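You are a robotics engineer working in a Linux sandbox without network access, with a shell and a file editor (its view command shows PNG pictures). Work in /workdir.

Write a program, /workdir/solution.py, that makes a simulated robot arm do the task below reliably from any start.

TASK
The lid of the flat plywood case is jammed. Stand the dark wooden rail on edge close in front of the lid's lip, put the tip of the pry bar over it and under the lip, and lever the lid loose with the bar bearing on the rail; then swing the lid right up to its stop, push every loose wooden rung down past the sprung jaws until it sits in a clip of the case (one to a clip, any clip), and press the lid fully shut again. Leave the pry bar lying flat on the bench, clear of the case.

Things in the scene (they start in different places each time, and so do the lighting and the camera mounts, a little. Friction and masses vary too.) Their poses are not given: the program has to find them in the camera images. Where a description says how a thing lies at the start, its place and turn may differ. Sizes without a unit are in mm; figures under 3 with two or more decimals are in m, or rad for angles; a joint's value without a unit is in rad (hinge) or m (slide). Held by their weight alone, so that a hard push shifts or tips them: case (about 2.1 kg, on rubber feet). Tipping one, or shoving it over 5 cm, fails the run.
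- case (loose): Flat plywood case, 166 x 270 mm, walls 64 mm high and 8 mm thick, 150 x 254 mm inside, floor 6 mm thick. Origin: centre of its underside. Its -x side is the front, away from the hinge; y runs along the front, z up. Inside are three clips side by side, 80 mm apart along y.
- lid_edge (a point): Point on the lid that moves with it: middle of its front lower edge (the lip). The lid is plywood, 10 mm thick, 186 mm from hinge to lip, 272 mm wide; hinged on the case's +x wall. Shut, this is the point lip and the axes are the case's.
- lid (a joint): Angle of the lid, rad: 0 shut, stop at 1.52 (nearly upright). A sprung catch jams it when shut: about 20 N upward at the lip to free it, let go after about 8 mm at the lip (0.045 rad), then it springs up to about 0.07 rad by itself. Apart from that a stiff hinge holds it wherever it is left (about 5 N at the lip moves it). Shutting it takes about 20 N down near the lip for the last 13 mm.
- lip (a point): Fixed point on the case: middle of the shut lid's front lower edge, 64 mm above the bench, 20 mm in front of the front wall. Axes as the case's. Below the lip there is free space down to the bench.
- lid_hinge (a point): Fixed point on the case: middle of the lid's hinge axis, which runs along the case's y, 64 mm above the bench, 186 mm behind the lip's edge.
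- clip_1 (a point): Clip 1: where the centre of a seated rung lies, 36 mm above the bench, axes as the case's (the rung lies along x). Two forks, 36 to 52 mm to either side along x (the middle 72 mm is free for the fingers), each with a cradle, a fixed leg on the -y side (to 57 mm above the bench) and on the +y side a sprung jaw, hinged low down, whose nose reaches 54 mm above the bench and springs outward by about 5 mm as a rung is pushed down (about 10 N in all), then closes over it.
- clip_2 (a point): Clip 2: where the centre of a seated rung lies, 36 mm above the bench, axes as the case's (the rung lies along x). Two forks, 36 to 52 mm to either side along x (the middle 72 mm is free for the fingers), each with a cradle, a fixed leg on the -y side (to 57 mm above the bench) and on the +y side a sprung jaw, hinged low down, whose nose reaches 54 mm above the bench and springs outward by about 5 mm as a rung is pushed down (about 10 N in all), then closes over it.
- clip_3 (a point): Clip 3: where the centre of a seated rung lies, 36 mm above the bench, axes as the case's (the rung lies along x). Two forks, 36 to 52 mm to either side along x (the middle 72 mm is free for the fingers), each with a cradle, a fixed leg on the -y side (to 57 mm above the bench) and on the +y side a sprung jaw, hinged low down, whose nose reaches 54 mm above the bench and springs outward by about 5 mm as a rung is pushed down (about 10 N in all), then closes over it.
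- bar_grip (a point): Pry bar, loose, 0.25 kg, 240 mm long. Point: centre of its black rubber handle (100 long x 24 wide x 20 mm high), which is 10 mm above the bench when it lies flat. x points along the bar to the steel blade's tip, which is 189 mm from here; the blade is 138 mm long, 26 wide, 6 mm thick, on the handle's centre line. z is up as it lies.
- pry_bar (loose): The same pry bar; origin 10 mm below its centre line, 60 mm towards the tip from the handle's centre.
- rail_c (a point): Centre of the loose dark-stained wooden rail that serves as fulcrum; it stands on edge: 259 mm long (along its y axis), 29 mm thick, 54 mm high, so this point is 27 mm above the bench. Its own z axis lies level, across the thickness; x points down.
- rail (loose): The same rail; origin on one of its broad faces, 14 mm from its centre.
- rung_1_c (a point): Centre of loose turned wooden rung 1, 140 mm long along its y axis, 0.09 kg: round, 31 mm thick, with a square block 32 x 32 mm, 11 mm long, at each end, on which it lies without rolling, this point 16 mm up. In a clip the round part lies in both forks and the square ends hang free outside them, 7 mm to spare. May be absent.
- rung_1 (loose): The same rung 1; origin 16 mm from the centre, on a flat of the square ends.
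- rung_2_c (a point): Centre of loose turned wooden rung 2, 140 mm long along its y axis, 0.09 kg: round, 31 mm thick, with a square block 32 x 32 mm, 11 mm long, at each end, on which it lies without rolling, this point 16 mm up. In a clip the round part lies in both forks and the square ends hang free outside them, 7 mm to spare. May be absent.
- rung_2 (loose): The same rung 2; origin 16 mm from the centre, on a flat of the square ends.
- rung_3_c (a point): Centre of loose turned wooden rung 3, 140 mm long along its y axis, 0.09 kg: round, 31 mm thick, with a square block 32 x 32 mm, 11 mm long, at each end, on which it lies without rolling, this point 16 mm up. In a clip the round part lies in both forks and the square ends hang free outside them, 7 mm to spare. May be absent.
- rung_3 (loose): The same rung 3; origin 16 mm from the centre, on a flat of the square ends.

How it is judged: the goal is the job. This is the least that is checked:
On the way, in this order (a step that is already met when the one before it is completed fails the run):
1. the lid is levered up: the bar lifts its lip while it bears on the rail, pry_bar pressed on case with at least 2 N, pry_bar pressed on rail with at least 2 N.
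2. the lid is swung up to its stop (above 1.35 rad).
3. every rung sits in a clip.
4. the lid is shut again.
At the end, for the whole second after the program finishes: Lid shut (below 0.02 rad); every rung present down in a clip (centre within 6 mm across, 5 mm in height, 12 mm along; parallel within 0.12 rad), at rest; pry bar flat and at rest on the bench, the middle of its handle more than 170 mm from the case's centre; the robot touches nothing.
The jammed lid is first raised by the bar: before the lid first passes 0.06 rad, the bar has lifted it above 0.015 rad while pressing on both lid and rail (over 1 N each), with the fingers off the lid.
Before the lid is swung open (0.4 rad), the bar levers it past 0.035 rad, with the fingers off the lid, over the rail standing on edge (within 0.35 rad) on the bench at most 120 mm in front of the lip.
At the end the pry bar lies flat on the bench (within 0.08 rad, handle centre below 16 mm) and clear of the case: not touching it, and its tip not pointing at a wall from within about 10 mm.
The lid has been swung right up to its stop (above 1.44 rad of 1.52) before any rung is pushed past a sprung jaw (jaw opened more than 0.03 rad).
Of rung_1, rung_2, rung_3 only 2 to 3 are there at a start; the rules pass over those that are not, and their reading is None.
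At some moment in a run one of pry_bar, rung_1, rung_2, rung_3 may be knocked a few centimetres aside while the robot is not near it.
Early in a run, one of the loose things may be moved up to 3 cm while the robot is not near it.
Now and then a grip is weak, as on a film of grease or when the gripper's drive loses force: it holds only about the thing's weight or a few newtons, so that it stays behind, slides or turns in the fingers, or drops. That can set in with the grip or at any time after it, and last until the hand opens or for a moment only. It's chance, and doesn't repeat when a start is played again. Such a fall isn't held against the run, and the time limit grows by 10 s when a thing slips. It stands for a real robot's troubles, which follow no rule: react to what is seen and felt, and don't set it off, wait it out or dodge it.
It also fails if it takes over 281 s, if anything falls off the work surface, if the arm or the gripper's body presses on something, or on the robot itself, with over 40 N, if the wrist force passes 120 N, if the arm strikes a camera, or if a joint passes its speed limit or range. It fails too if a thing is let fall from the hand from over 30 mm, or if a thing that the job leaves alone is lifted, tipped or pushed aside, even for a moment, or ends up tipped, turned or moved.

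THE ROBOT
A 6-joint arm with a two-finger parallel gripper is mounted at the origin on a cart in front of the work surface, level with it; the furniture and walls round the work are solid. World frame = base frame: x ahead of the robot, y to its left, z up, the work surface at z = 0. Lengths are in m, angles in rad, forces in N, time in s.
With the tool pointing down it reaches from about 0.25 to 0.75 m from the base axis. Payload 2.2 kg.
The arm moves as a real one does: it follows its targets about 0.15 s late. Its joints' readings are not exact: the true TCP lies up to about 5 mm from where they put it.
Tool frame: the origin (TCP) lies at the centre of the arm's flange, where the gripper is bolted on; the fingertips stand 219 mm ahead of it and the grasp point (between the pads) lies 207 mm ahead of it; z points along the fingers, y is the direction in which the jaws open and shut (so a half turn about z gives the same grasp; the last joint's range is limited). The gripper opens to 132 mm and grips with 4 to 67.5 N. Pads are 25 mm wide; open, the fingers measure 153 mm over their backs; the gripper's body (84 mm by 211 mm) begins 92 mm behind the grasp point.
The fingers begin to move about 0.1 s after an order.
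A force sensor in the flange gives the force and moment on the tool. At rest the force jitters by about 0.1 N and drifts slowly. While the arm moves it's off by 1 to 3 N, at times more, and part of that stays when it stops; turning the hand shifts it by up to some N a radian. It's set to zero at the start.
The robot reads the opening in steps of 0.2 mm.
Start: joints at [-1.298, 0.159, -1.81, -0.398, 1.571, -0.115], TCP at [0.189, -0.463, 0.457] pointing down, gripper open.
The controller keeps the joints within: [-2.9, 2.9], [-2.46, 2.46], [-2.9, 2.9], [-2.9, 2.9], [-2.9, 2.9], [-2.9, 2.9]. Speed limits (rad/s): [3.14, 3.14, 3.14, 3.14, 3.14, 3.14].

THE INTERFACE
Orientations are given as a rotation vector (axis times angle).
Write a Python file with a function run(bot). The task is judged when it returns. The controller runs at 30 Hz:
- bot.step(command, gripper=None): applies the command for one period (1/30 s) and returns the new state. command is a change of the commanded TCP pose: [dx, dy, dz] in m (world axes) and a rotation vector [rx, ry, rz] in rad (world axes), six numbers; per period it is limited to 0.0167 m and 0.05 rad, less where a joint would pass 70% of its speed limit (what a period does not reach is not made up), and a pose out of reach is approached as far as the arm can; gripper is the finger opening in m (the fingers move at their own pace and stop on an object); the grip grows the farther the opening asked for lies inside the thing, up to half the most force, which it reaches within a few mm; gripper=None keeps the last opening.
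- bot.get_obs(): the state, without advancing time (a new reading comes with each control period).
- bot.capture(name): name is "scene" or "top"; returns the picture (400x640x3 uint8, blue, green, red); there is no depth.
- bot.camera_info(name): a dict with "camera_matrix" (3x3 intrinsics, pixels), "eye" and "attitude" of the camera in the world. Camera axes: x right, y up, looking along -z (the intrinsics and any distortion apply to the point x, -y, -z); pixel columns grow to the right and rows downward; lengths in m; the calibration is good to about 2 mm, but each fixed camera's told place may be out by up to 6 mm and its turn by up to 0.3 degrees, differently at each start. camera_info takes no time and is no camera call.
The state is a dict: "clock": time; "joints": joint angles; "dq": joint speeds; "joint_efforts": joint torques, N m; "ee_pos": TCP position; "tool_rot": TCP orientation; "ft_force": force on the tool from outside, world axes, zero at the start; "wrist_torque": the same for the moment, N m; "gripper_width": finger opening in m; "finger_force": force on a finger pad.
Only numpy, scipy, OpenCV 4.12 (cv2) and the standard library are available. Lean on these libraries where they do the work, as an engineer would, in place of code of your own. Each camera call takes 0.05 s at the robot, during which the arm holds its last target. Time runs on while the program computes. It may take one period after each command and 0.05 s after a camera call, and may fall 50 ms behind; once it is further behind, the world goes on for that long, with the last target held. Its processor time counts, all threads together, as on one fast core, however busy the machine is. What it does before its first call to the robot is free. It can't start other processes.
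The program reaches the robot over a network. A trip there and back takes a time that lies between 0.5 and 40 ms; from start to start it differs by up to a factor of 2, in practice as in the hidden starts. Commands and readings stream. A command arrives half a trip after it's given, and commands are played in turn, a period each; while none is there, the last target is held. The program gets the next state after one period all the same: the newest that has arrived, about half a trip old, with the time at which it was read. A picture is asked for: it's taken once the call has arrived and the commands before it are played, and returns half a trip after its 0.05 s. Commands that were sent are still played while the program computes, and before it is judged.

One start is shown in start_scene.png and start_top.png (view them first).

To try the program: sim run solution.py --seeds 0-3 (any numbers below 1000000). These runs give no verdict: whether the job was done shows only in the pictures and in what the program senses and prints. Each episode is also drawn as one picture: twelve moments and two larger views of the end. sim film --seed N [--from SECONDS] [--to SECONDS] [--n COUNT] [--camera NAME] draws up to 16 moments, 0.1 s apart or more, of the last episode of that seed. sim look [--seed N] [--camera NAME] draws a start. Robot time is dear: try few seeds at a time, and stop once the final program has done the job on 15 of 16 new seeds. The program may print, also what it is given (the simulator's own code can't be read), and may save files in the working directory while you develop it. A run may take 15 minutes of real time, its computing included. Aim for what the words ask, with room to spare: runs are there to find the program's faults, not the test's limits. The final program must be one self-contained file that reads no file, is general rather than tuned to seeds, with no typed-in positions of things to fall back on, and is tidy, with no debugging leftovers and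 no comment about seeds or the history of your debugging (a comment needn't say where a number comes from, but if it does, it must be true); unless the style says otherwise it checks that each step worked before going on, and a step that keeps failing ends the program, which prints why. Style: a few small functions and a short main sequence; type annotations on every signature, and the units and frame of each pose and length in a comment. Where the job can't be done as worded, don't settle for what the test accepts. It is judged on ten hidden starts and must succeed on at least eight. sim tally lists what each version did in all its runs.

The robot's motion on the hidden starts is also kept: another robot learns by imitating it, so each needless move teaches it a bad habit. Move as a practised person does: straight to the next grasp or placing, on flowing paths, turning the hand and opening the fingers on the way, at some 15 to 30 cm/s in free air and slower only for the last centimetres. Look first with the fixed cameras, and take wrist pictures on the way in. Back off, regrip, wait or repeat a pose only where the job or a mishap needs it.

View /workdir/start_scene.png

View /workdir/start_top.png

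```bash
cd /workdir; ls -la; sim --help; sim run --help; sim look --help; sim film --help; nproc; python3 -V
```

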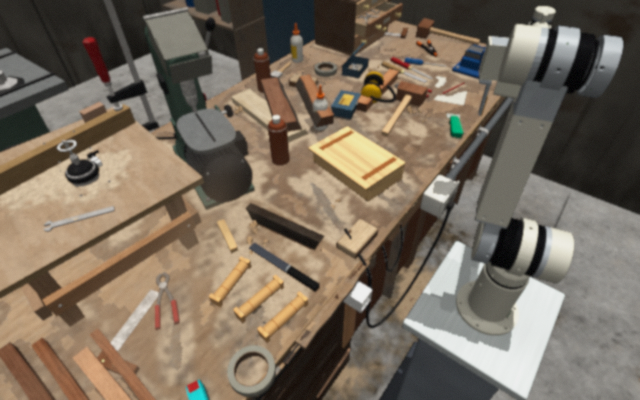

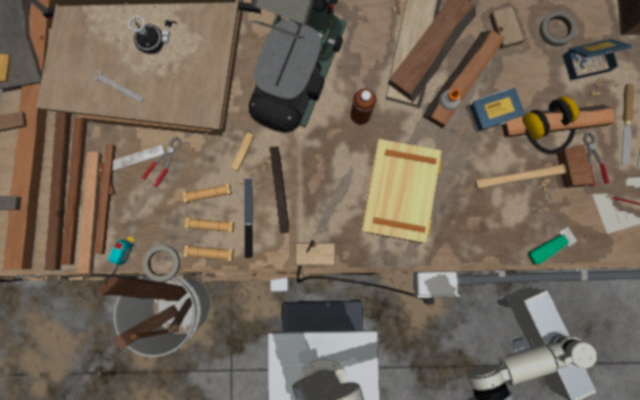

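```text
total 752
drwxr-xr-x  3 agent agent   4096 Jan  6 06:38 .
drwxr-xr-x 23 root  root    4096 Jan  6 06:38 ..
drwxr-xr-x  2 agent agent   4096 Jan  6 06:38 pics
-rw-r--r--  1 agent agent 396915 Jan  1  1970 start_scene.png
-rw-r--r--  1 agent agent 360211 Jan  1  1970 start_top.png
usage: sim [-h] {run,look,film,tally} ...

positional arguments:
  {run,look,film,tally}

options:
  -h, --help            show this help message and exit
usage: sim run [-h] [--seeds SEEDS] [--film] program

positional arguments:
  program

options:
  -h, --help     show this help message and exit
  --seeds SEEDS
  --film
usage: sim look [-h] [--seed SEED] [--camera CAMERA]

options:
  -h, --help       show this help message and exit
  --seed SEED
  --camera CAMERA
usage: sim film [-h] [--seed SEED] [--from START] [--to STOP] [--n N]
                [--camera CAMERA]

options:
  -h, --help       show this help message and exit
  --seed SEED
  --from START
  --to STOP
  --n N
  --camera CAMERA
4
Python 3.13.15
```

```bash
cd /workdir; sim look --seed 1; sim look --seed 2 --camera top; ls pics; python3 -c "import cv2,scipy,numpy;print(cv2.__version__,scipy.__version__,numpy.__version__)"; pip list 2>/dev/null; sim tally
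```

```text
picture: /workdir/pics/look_1.png
picture: /workdir/pics/look_2.png
look_1.png
look_2.png
4.12.0 1.16.1 2.3.5
no runs yet
```

View /workdir/pics/look_1.png

View /workdir/pics/look_2.png

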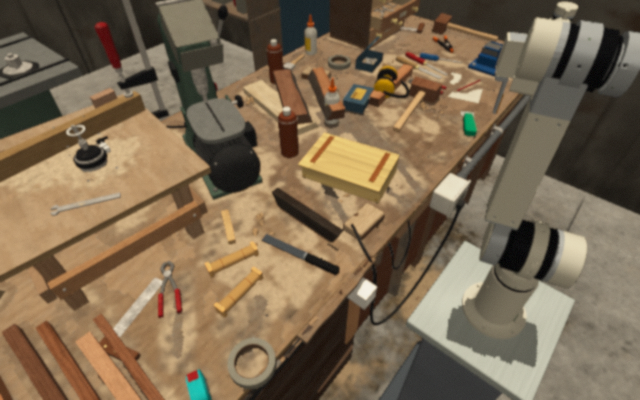

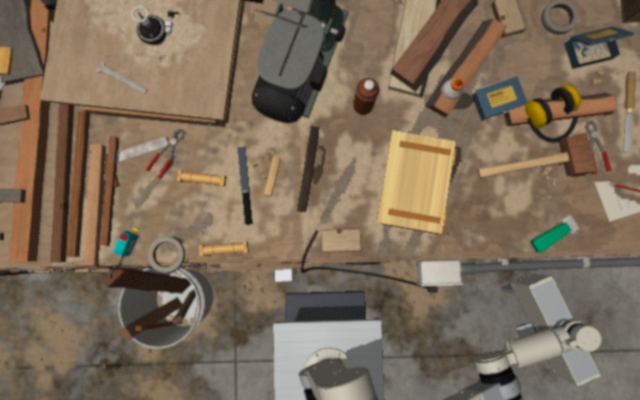

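```bash
cd /workdir; mkdir -p data; cat > grab.py <<'E'
import numpy as np, cv2, pickle, time, os, hashlib
def run(bot):
    d={}
    for n in ("top","scene"):
        d[n]=[bot.capture(n) for _ in range(2)]
        d[n+"_info"]=bot.camera_info(n)
    d["obs"]=bot.get_obs()
    print(d["top_info"],d["scene_info"],d["obs"])
    h="%.3f"%time.time()
    print(h, os.getcwd())
    pickle.dump(d,open("/workdir/data/g_%s.pkl"%h,"wb"))
E
time sim run grab.py --seeds 0-1; ls data pics
```

```text
seed 0: ran (1.6 s)
  peaks (forces smoothed over 0.04 s; joint_speed as a share of its limit): {'wrist_N': 0.18, 'joint_speed': 0.0}
  printed:
    {'camera_matrix': array([[465.22356237,   0.        , 318.7488314 ],
           [  0.        , 465.22356237, 202.01171762],
           [  0.        ,   0.        ,   1.        ]]), 'eye': array([0.37956465, 0.02984652, 1.37632195]), 'attitude': array([ 0.08087437, -0.08348049, -1.56647759])} {'camera_matrix': array([[395.89347961,   0.        , 321.30717957],
           [  0.        , 395.89347961, 200.13603825],
           [  0.        ,   0.        ,   1.        ]]), 'eye': array([0.00457904, 0.61959602, 0.88601362]), 'attitude': array([ 0.33286896, -0.93733323, -2.35774293])} {'clock': 0.2917, 'joints': array([-1.29759978,  0.15946007, -1.81060497, -0.3971293 ,  1.57080232,
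           -0.1145993 ]), 'dq': array([ 6.37402435e-05,  1.05296662e-04,  4.75167635e-04,  2.69858396e-05,
            2.40047396e-04, -3.51168126e-04]), 'joint_efforts': array([-1.01636735e-02, -2.49596873e+01,  1.78720434e+01, -2.99156814e+00,
            4.05558385e-03, -5.48973020e-03]), 'ee_pos': array([ 0.18905641, -0.46286019,  0.45621475]), 'tool_rot': array([-2.60669498e+00,  1.75099690e+00,  2.54981726e-03]), 'ft_force': array([ 0.0982788 , -0.28097916, -0.09076091]), 'wrist_torque': array([-0.00586728,  0.00552267, -0.00208057]), 'finger_force': 0.0, 'gripper_width': 0.13228600000000001}
    1799217564.174 /workdir
seed 1: ran (1.57 s)
  peaks (forces smoothed over 0.04 s; joint_speed as a share of its limit): {'wrist_N': 0.18, 'joint_speed': 0.0}
  printed:
    {'camera_matrix': array([[465.22356237,   0.        , 318.7488314 ],
           [  0.        , 465.22356237, 202.01171762],
           [  0.        ,   0.        ,   1.        ]]), 'eye': array([0.37934088, 0.01915593, 1.3718382 ]), 'attitude': array([ 0.05851523, -0.06765804, -1.58892241])} {'camera_matrix': array([[395.89347961,   0.        , 321.30717957],
           [  0.        , 395.89347961, 200.13603825],
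           [  0.        ,   0.        ,   1.        ]]), 'eye': array([0.02075014, 0.63798086, 0.88868276]), 'attitude': array([ 0.33752463, -0.92324912, -2.30408315])} {'clock': 0.2667, 'joints': array([-1.2976015 ,  0.15945695, -1.8106061 , -0.39712936,  1.57080047,
           -0.11459974]), 'dq': array([-0.00014209, -0.00017537, -0.00028795, -0.00041705, -0.00108919,
            0.00011499]), 'joint_efforts': array([-6.55438827e-03, -2.47634207e+01,  1.77288025e+01, -2.99679826e+00,
           -4.13779518e-03,  2.48315697e-03]), 'ee_pos': array([ 0.18905531, -0.46285974,  0.45621582]), 'tool_rot': array([-2.60669614e+00,  1.75100008e+00,  2.54924829e-03]), 'ft_force': array([-0.09465126,  0.04090233, -0.03615563]), 'wrist_torque': array([-0.00071546, -0.00229455,  0.00082693]), 'finger_force': 0.0, 'gripper_width': 0.13228600000000001}
    1799217562.741 /workdir
2 run
data:
g_1799217562.741.pkl
g_1799217564.174.pkl

pics:
look_1.png
look_2.png

real	0m6.582s
user	0m0.028s
sys	0m0.008s
```

```bash
cd /workdir; sed -i 's/    print(d\["top_info"\].*//' grab.py; rm data/*; sim run grab.py --seeds 0-15 > g.log; cat > ren.py <<'E'
import re,os,sys
t=open('g.log').read()
for m in re.finditer(r'seed (\d+):.*?(\d{10}\.\d{3}) ',t,re.S):
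    os.rename('data/g_%s.pkl'%m[2],'data/s%s.pkl'%m[1])
E
python3 ren.py; ls data; cat > mont.py <<'E'
import pickle,cv2,numpy as np
for k in range(2):
  ims=[]
  for s in range(8*k,8*k+8):
    d=pickle.load(open(f'data/s{s}.pkl','rb'))
    im=d['top'][0][80:300,110:500]
    im=cv2.resize(im,None,fx=2,fy=2,interpolation=cv2.INTER_CUBIC)
    cv2.putText(im,str(s),(5,25),0,1,(0,255,0),2)
    ims.append(im)
  cv2.imwrite(f'pics/m{k}.png',np.vstack([np.hstack(ims[i:i+2]) for i in range(0,8,2)]))
E
python3 mont.py
```

View /workdir/pics/m0.png

View /workdir/pics/m1.png

```text
s0.pkl
s1.pkl
s10.pkl
s11.pkl
s12.pkl
s13.pkl
s14.pkl
s15.pkl
s2.pkl
s3.pkl
s4.pkl
s5.pkl
s6.pkl
s7.pkl
s8.pkl
s9.pkl
```

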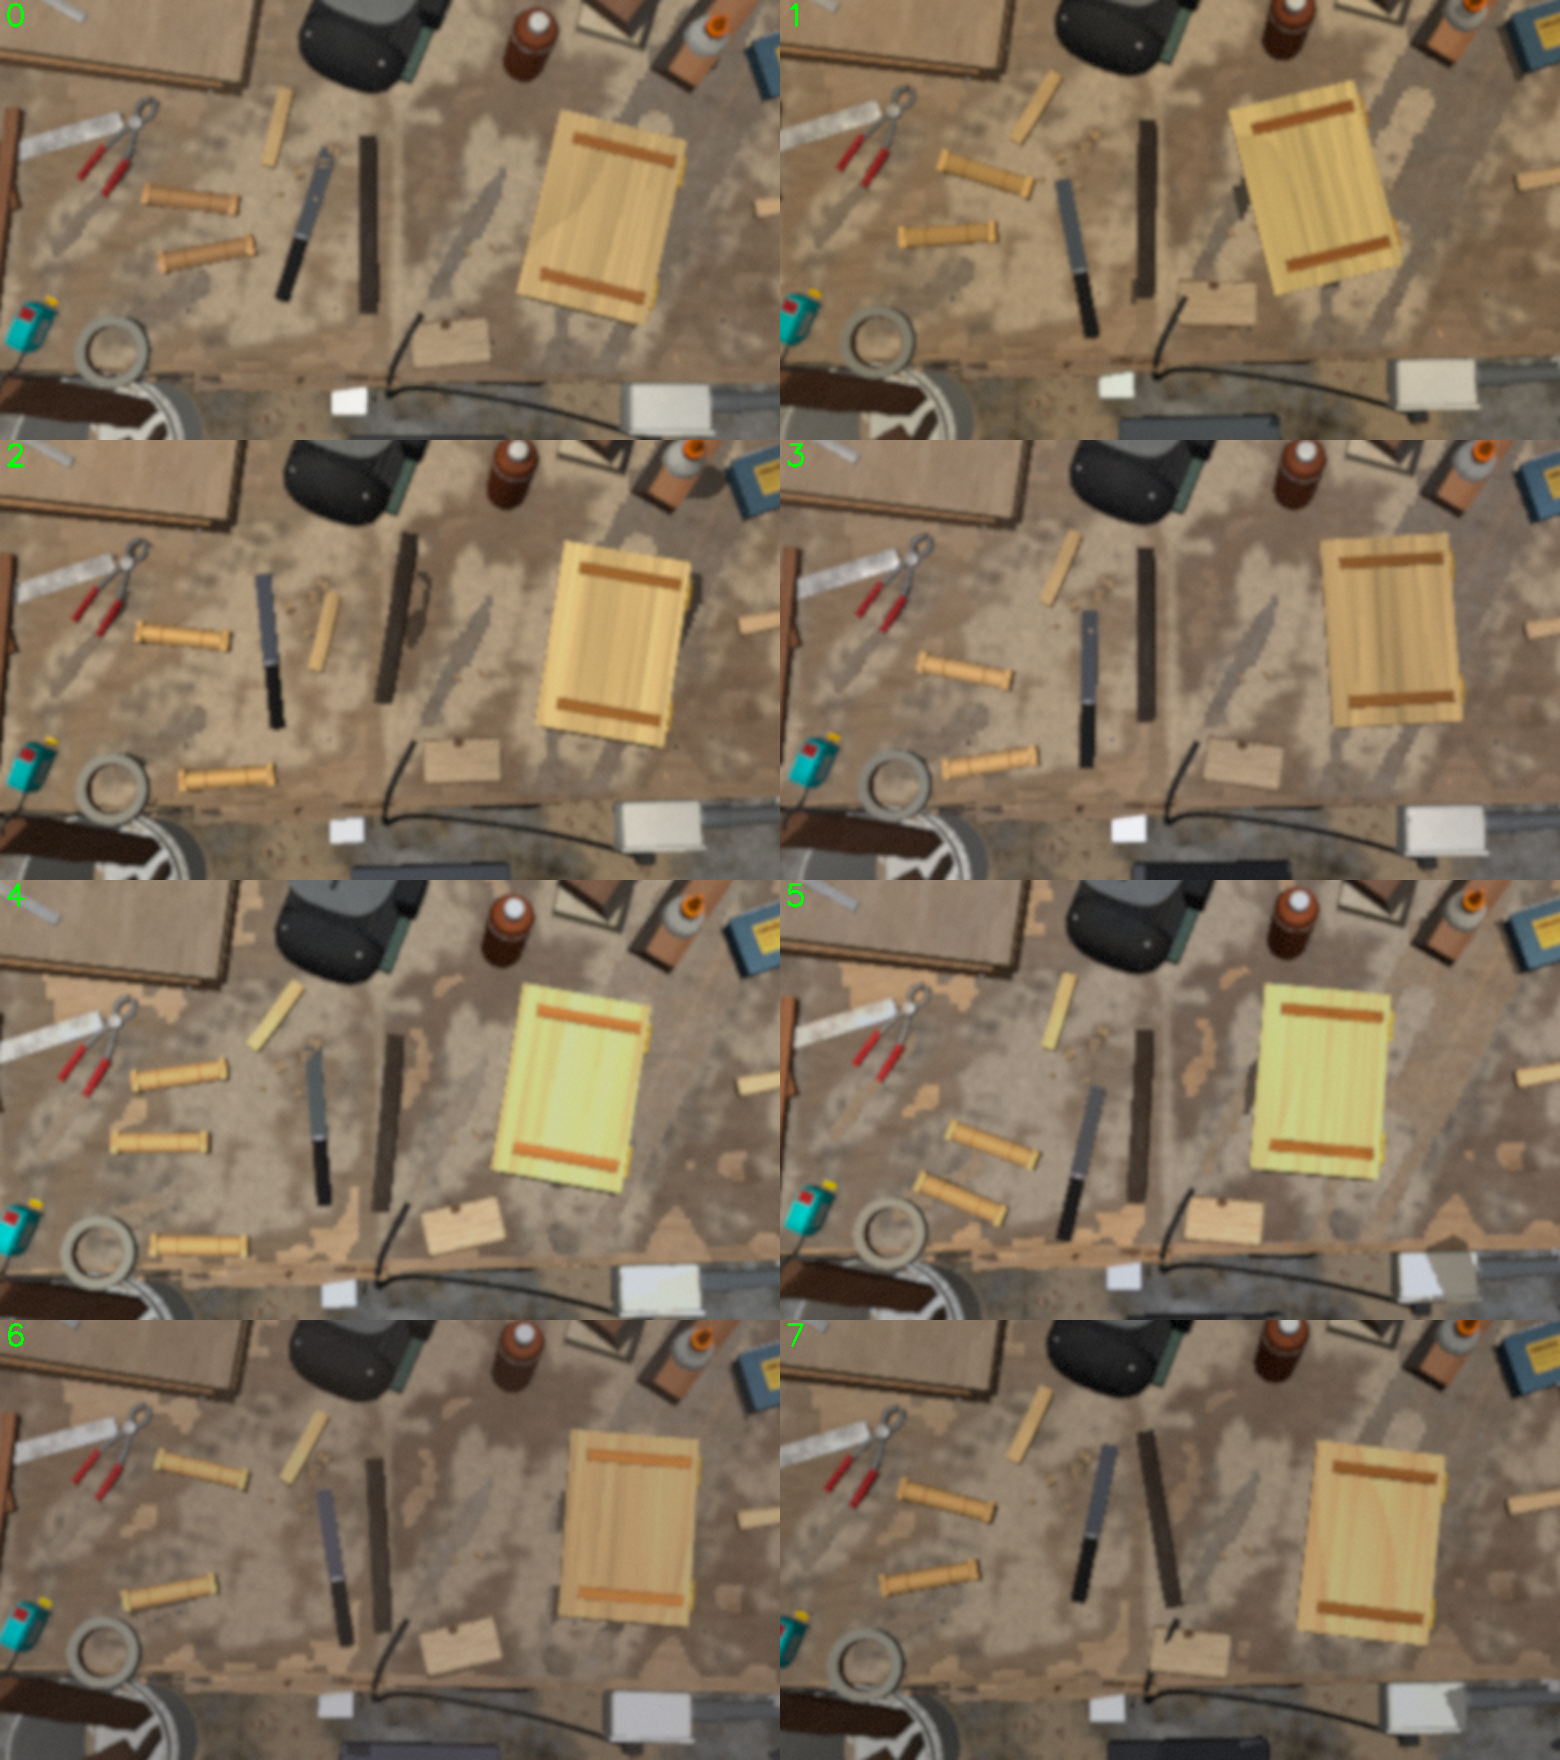

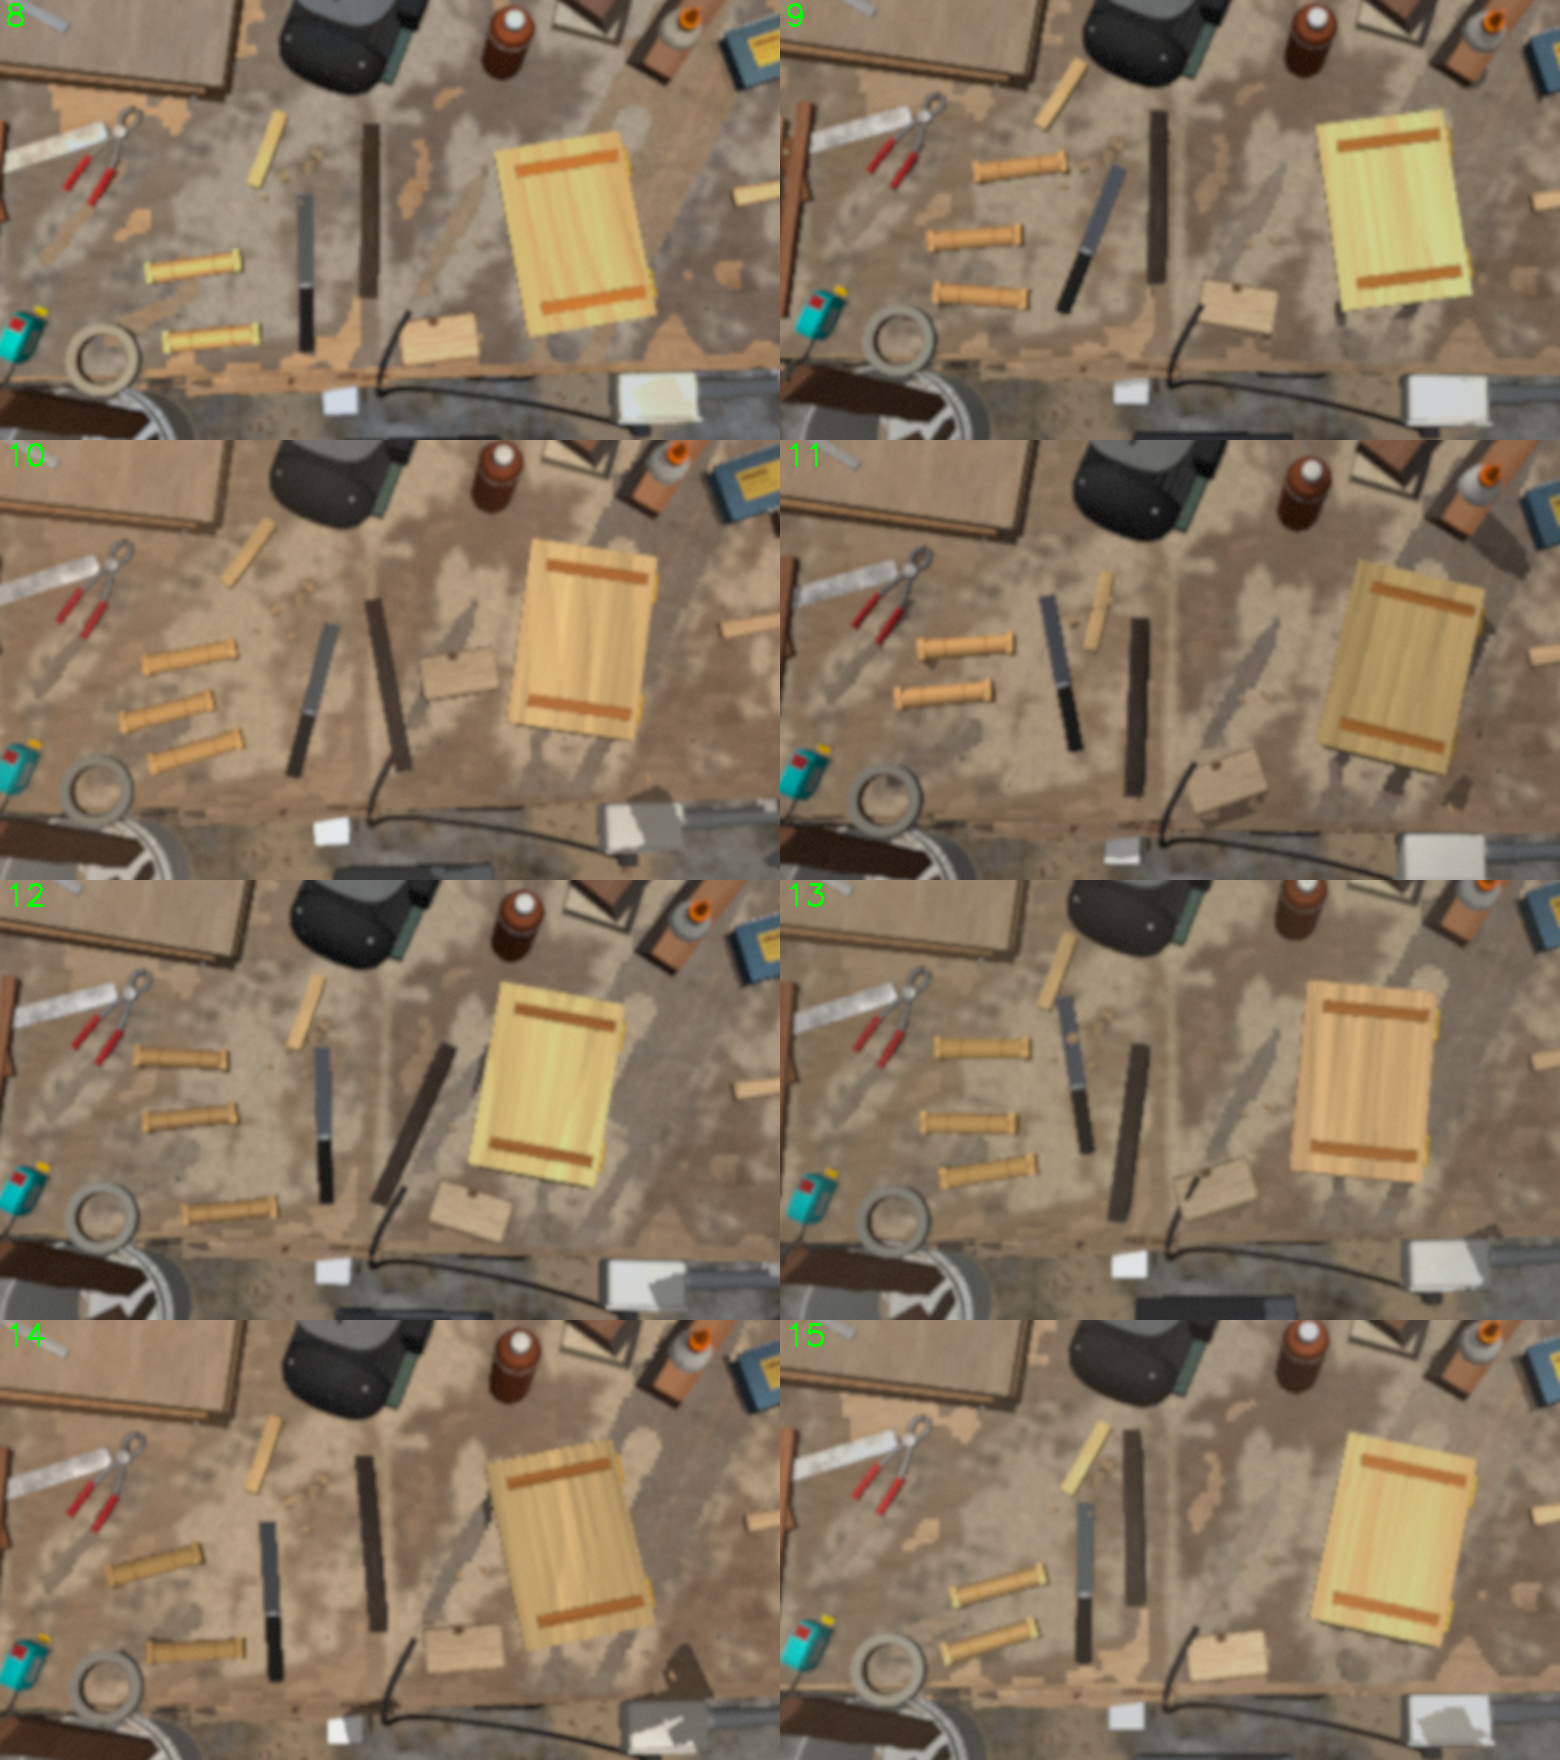

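```bash
cd /workdir; cat > util.py <<'E'
import pickle,cv2,numpy as np
from scipy.spatial.transform import Rotation as R
def load(s): return pickle.load(open(f'data/s{s}.pkl','rb'))
def proj(info,P):
    P=np.asarray(P,float)
    c=(P-info['eye'])@R.from_rotvec(info['attitude']).as_matrix()
    K=info['camera_matrix']
    return np.stack([K[0,0]*c[...,0]/-c[...,2]+K[0,2],K[1,1]*c[...,1]/c[...,2]+K[1,2]],-1)
def rect(im,info,z,x0=0.2,x1=0.8,y0=-0.45,y1=0.6,res=0.001):
    xs=np.arange(x1,x0,-res); ys=np.arange(y1,y0,-res)
    X,Y=np.meshgrid(xs,ys,indexing='ij')
    uv=proj(info,np.stack([X,Y,np.full_like(X,z)],-1)).astype(np.float32)
    return cv2.remap(im,uv[...,0],uv[...,1],cv2.INTER_CUBIC)
E
python3 - <<'E'
from util import *
ims=[]
for s in (10,12,11,4):
    d=load(s)
    ims.append(cv2.resize(d['scene'][0][100:360,170:440],None,fx=3,fy=3,interpolation=cv2.INTER_CUBIC))
cv2.imwrite('pics/a.png',np.vstack([np.hstack(ims[:2]),np.hstack(ims[2:])]))
d=load(10)
a=rect(d['top'][0],d['top_info'],0.0); b=rect(d['scene'][0],d['scene_info'],0.0)
for im in (a,b):
    for x in np.arange(.2,.81,.1): cv2.line(im,(0,int((.8-x)*1000)),(1050,int((.8-x)*1000)),(255,255,0),1); cv2.putText(im,'%.1f'%x,(0,int((.8-x)*1000)),0,.5,(0,255,0))
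    for y in np.arange(-.4,.61,.1): cv2.line(im,(int((.6-y)*1000),0),(int((.6-y)*1000),600),(255,255,0),1); cv2.putText(im,'%.1f'%y,(int((.6-y)*1000),15),0,.5,(0,255,0))
cv2.imwrite('pics/b.png',np.vstack([a,b]))
print(np.std(d['top'][0].astype(float)-d['top'][1])/1.414)
E
```

View /workdir/pics/a.png

View /workdir/pics/b.png

```text
1.1617238960281893
```

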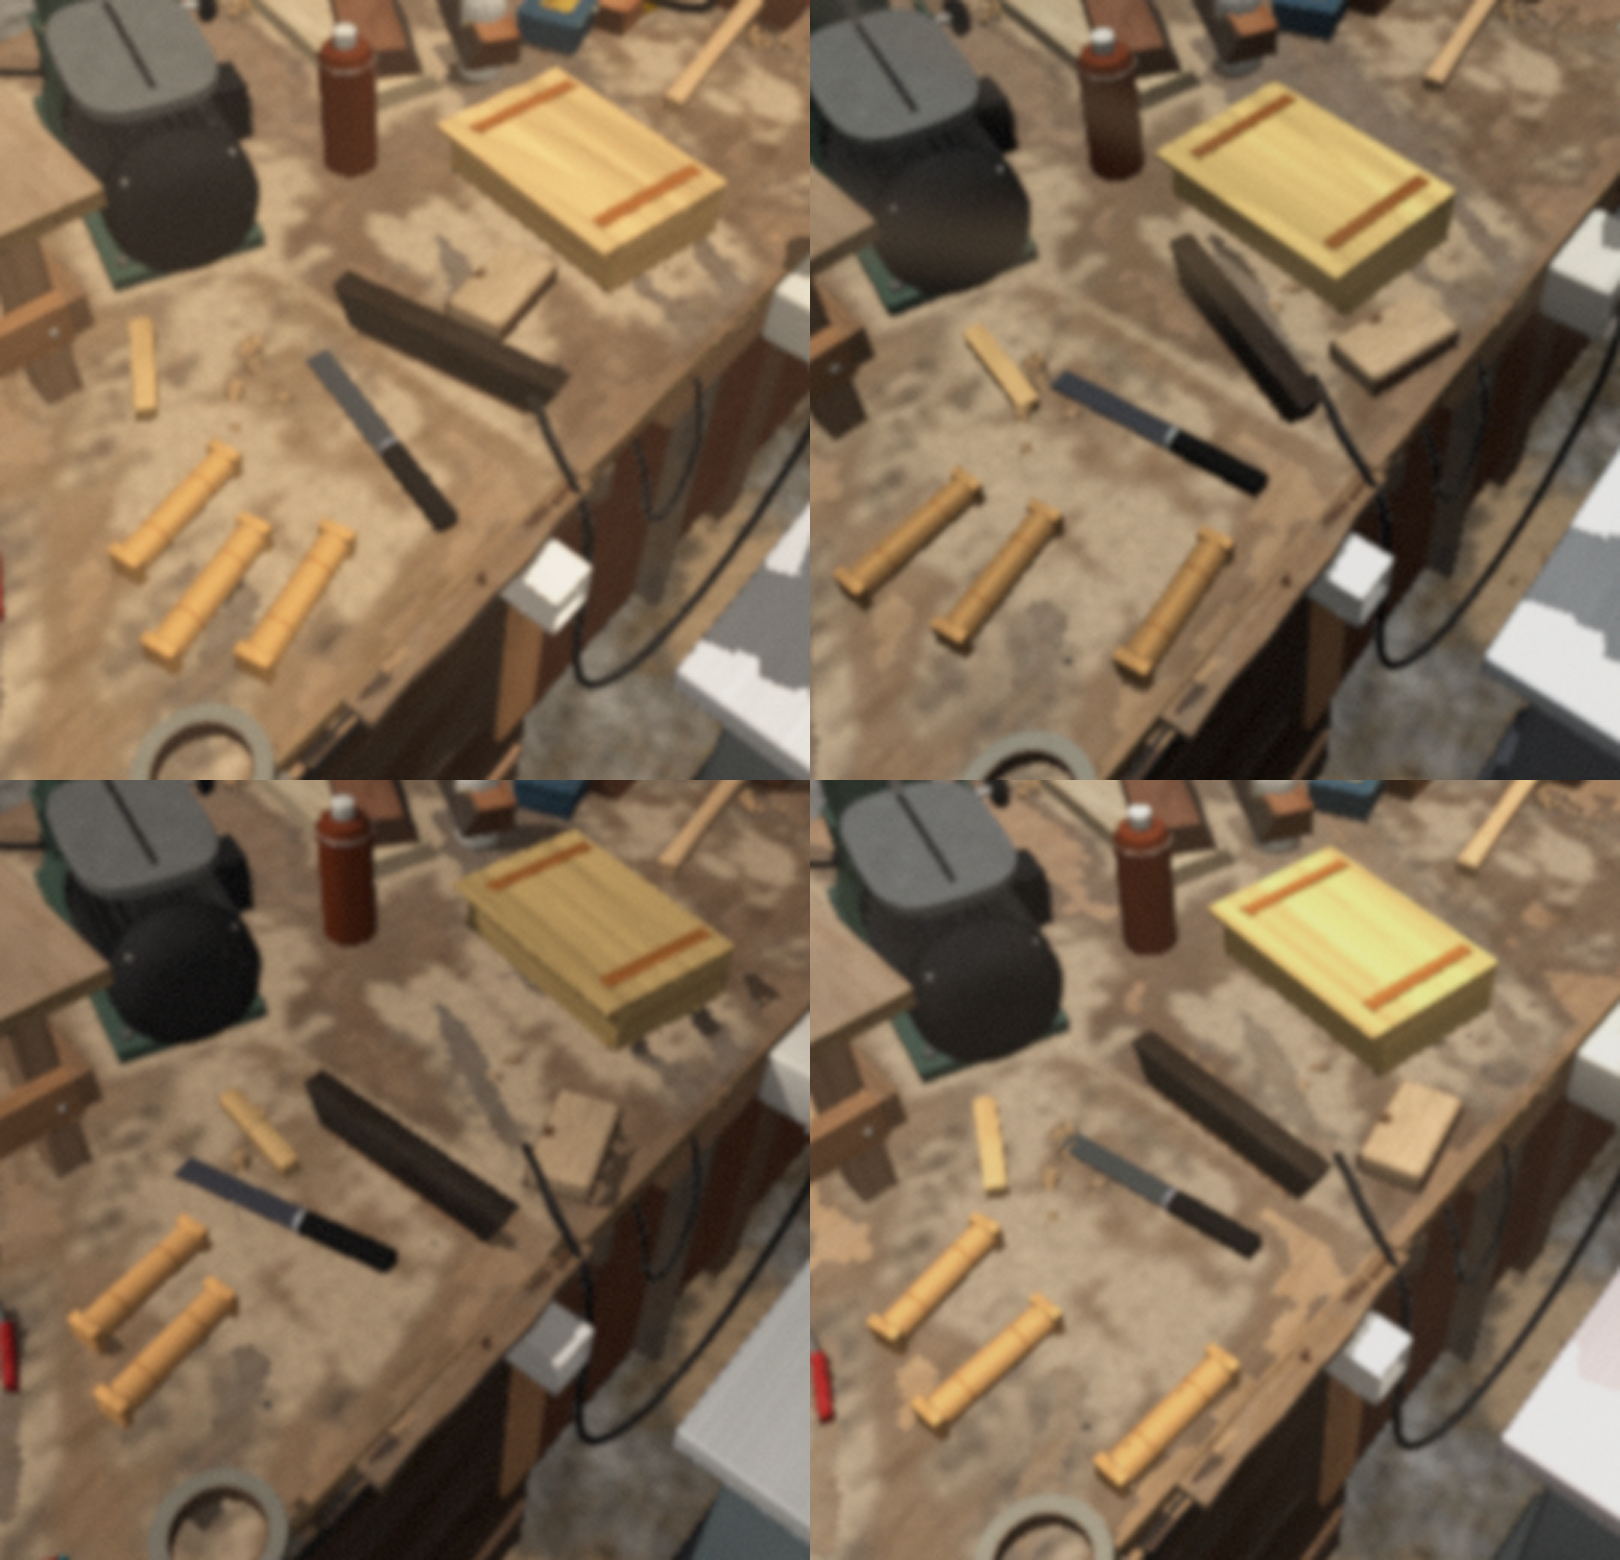

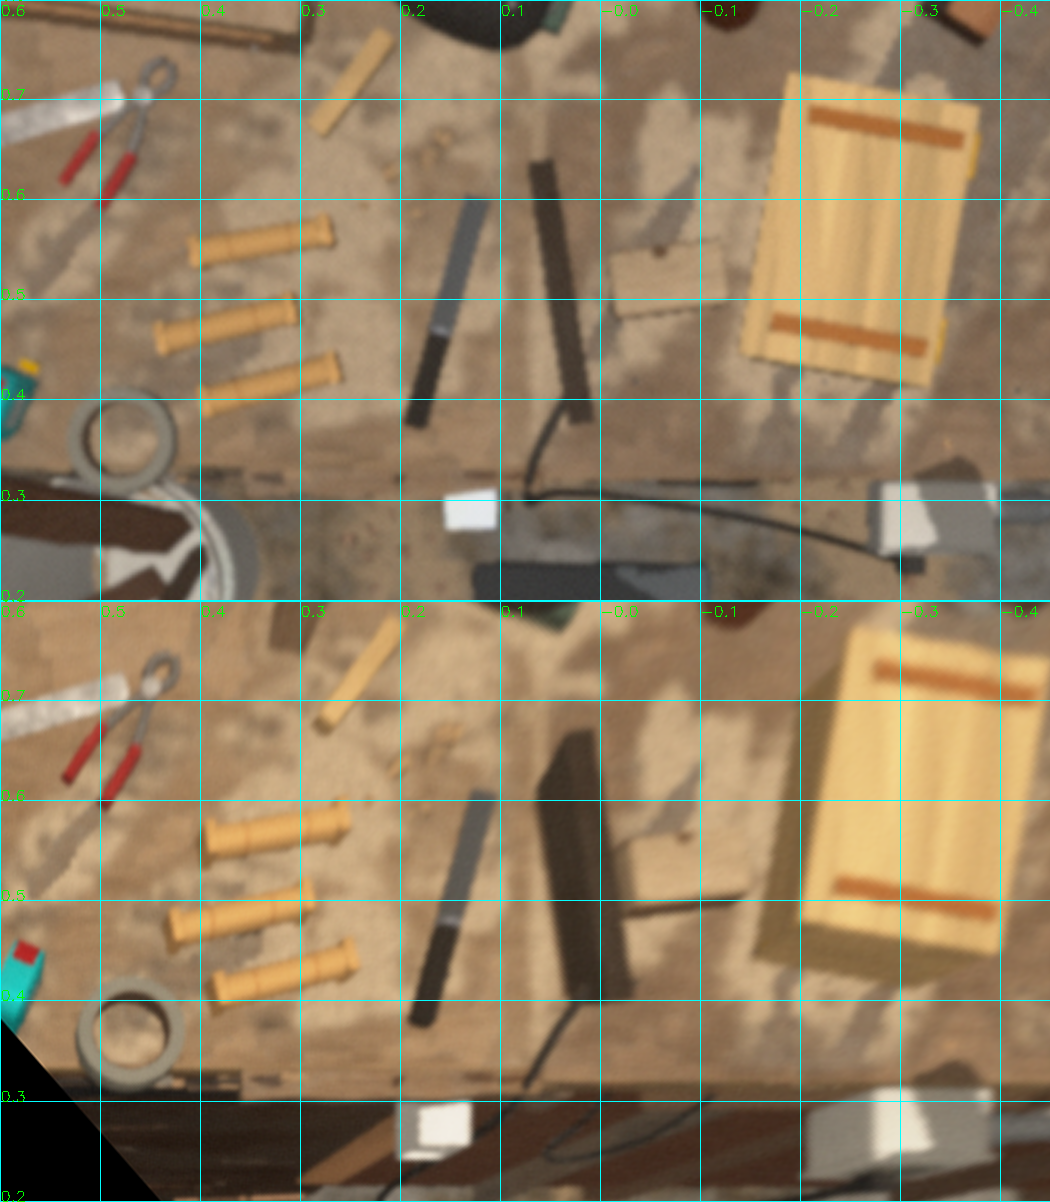

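```bash
cd /workdir; sim run grab.py --seeds 16-47 > g.log; python3 ren.py; python3 - <<'E'
from util import *
ims=[]
for s in range(16,48):
    d=load(s)
    im=rect(d['top'][0],d['top_info'],0.0,0.28,0.85,-0.45,0.55,0.0025)
    cv2.putText(im,str(s),(5,25),0,.7,(0,255,0),2); ims.append(im)
cv2.imwrite('pics/m0.png',np.vstack([np.hstack(ims[i:i+4]) for i in range(0,32,4)]))
ims=[]
for s in (4,8,11,13,14,6):
    d=load(s)
    im=rect(d['top'][0],d['top_info'],0.0,0.28,0.85,-0.45,0.55,0.002).astype(np.float32)+5
    b,g,r=cv2.split(im)
    f1=np.log((r+g)/2/b)*300; f2=((r+g)/2-b)*2.2; f3=np.log(im.mean(2))*100-300
    ims.append(np.hstack([f1,f2,f3]).clip(0,255).astype(np.uint8))
cv2.imwrite('pics/m1.png',np.vstack(ims))
E
```

View /workdir/pics/m0.png

View /workdir/pics/m1.png

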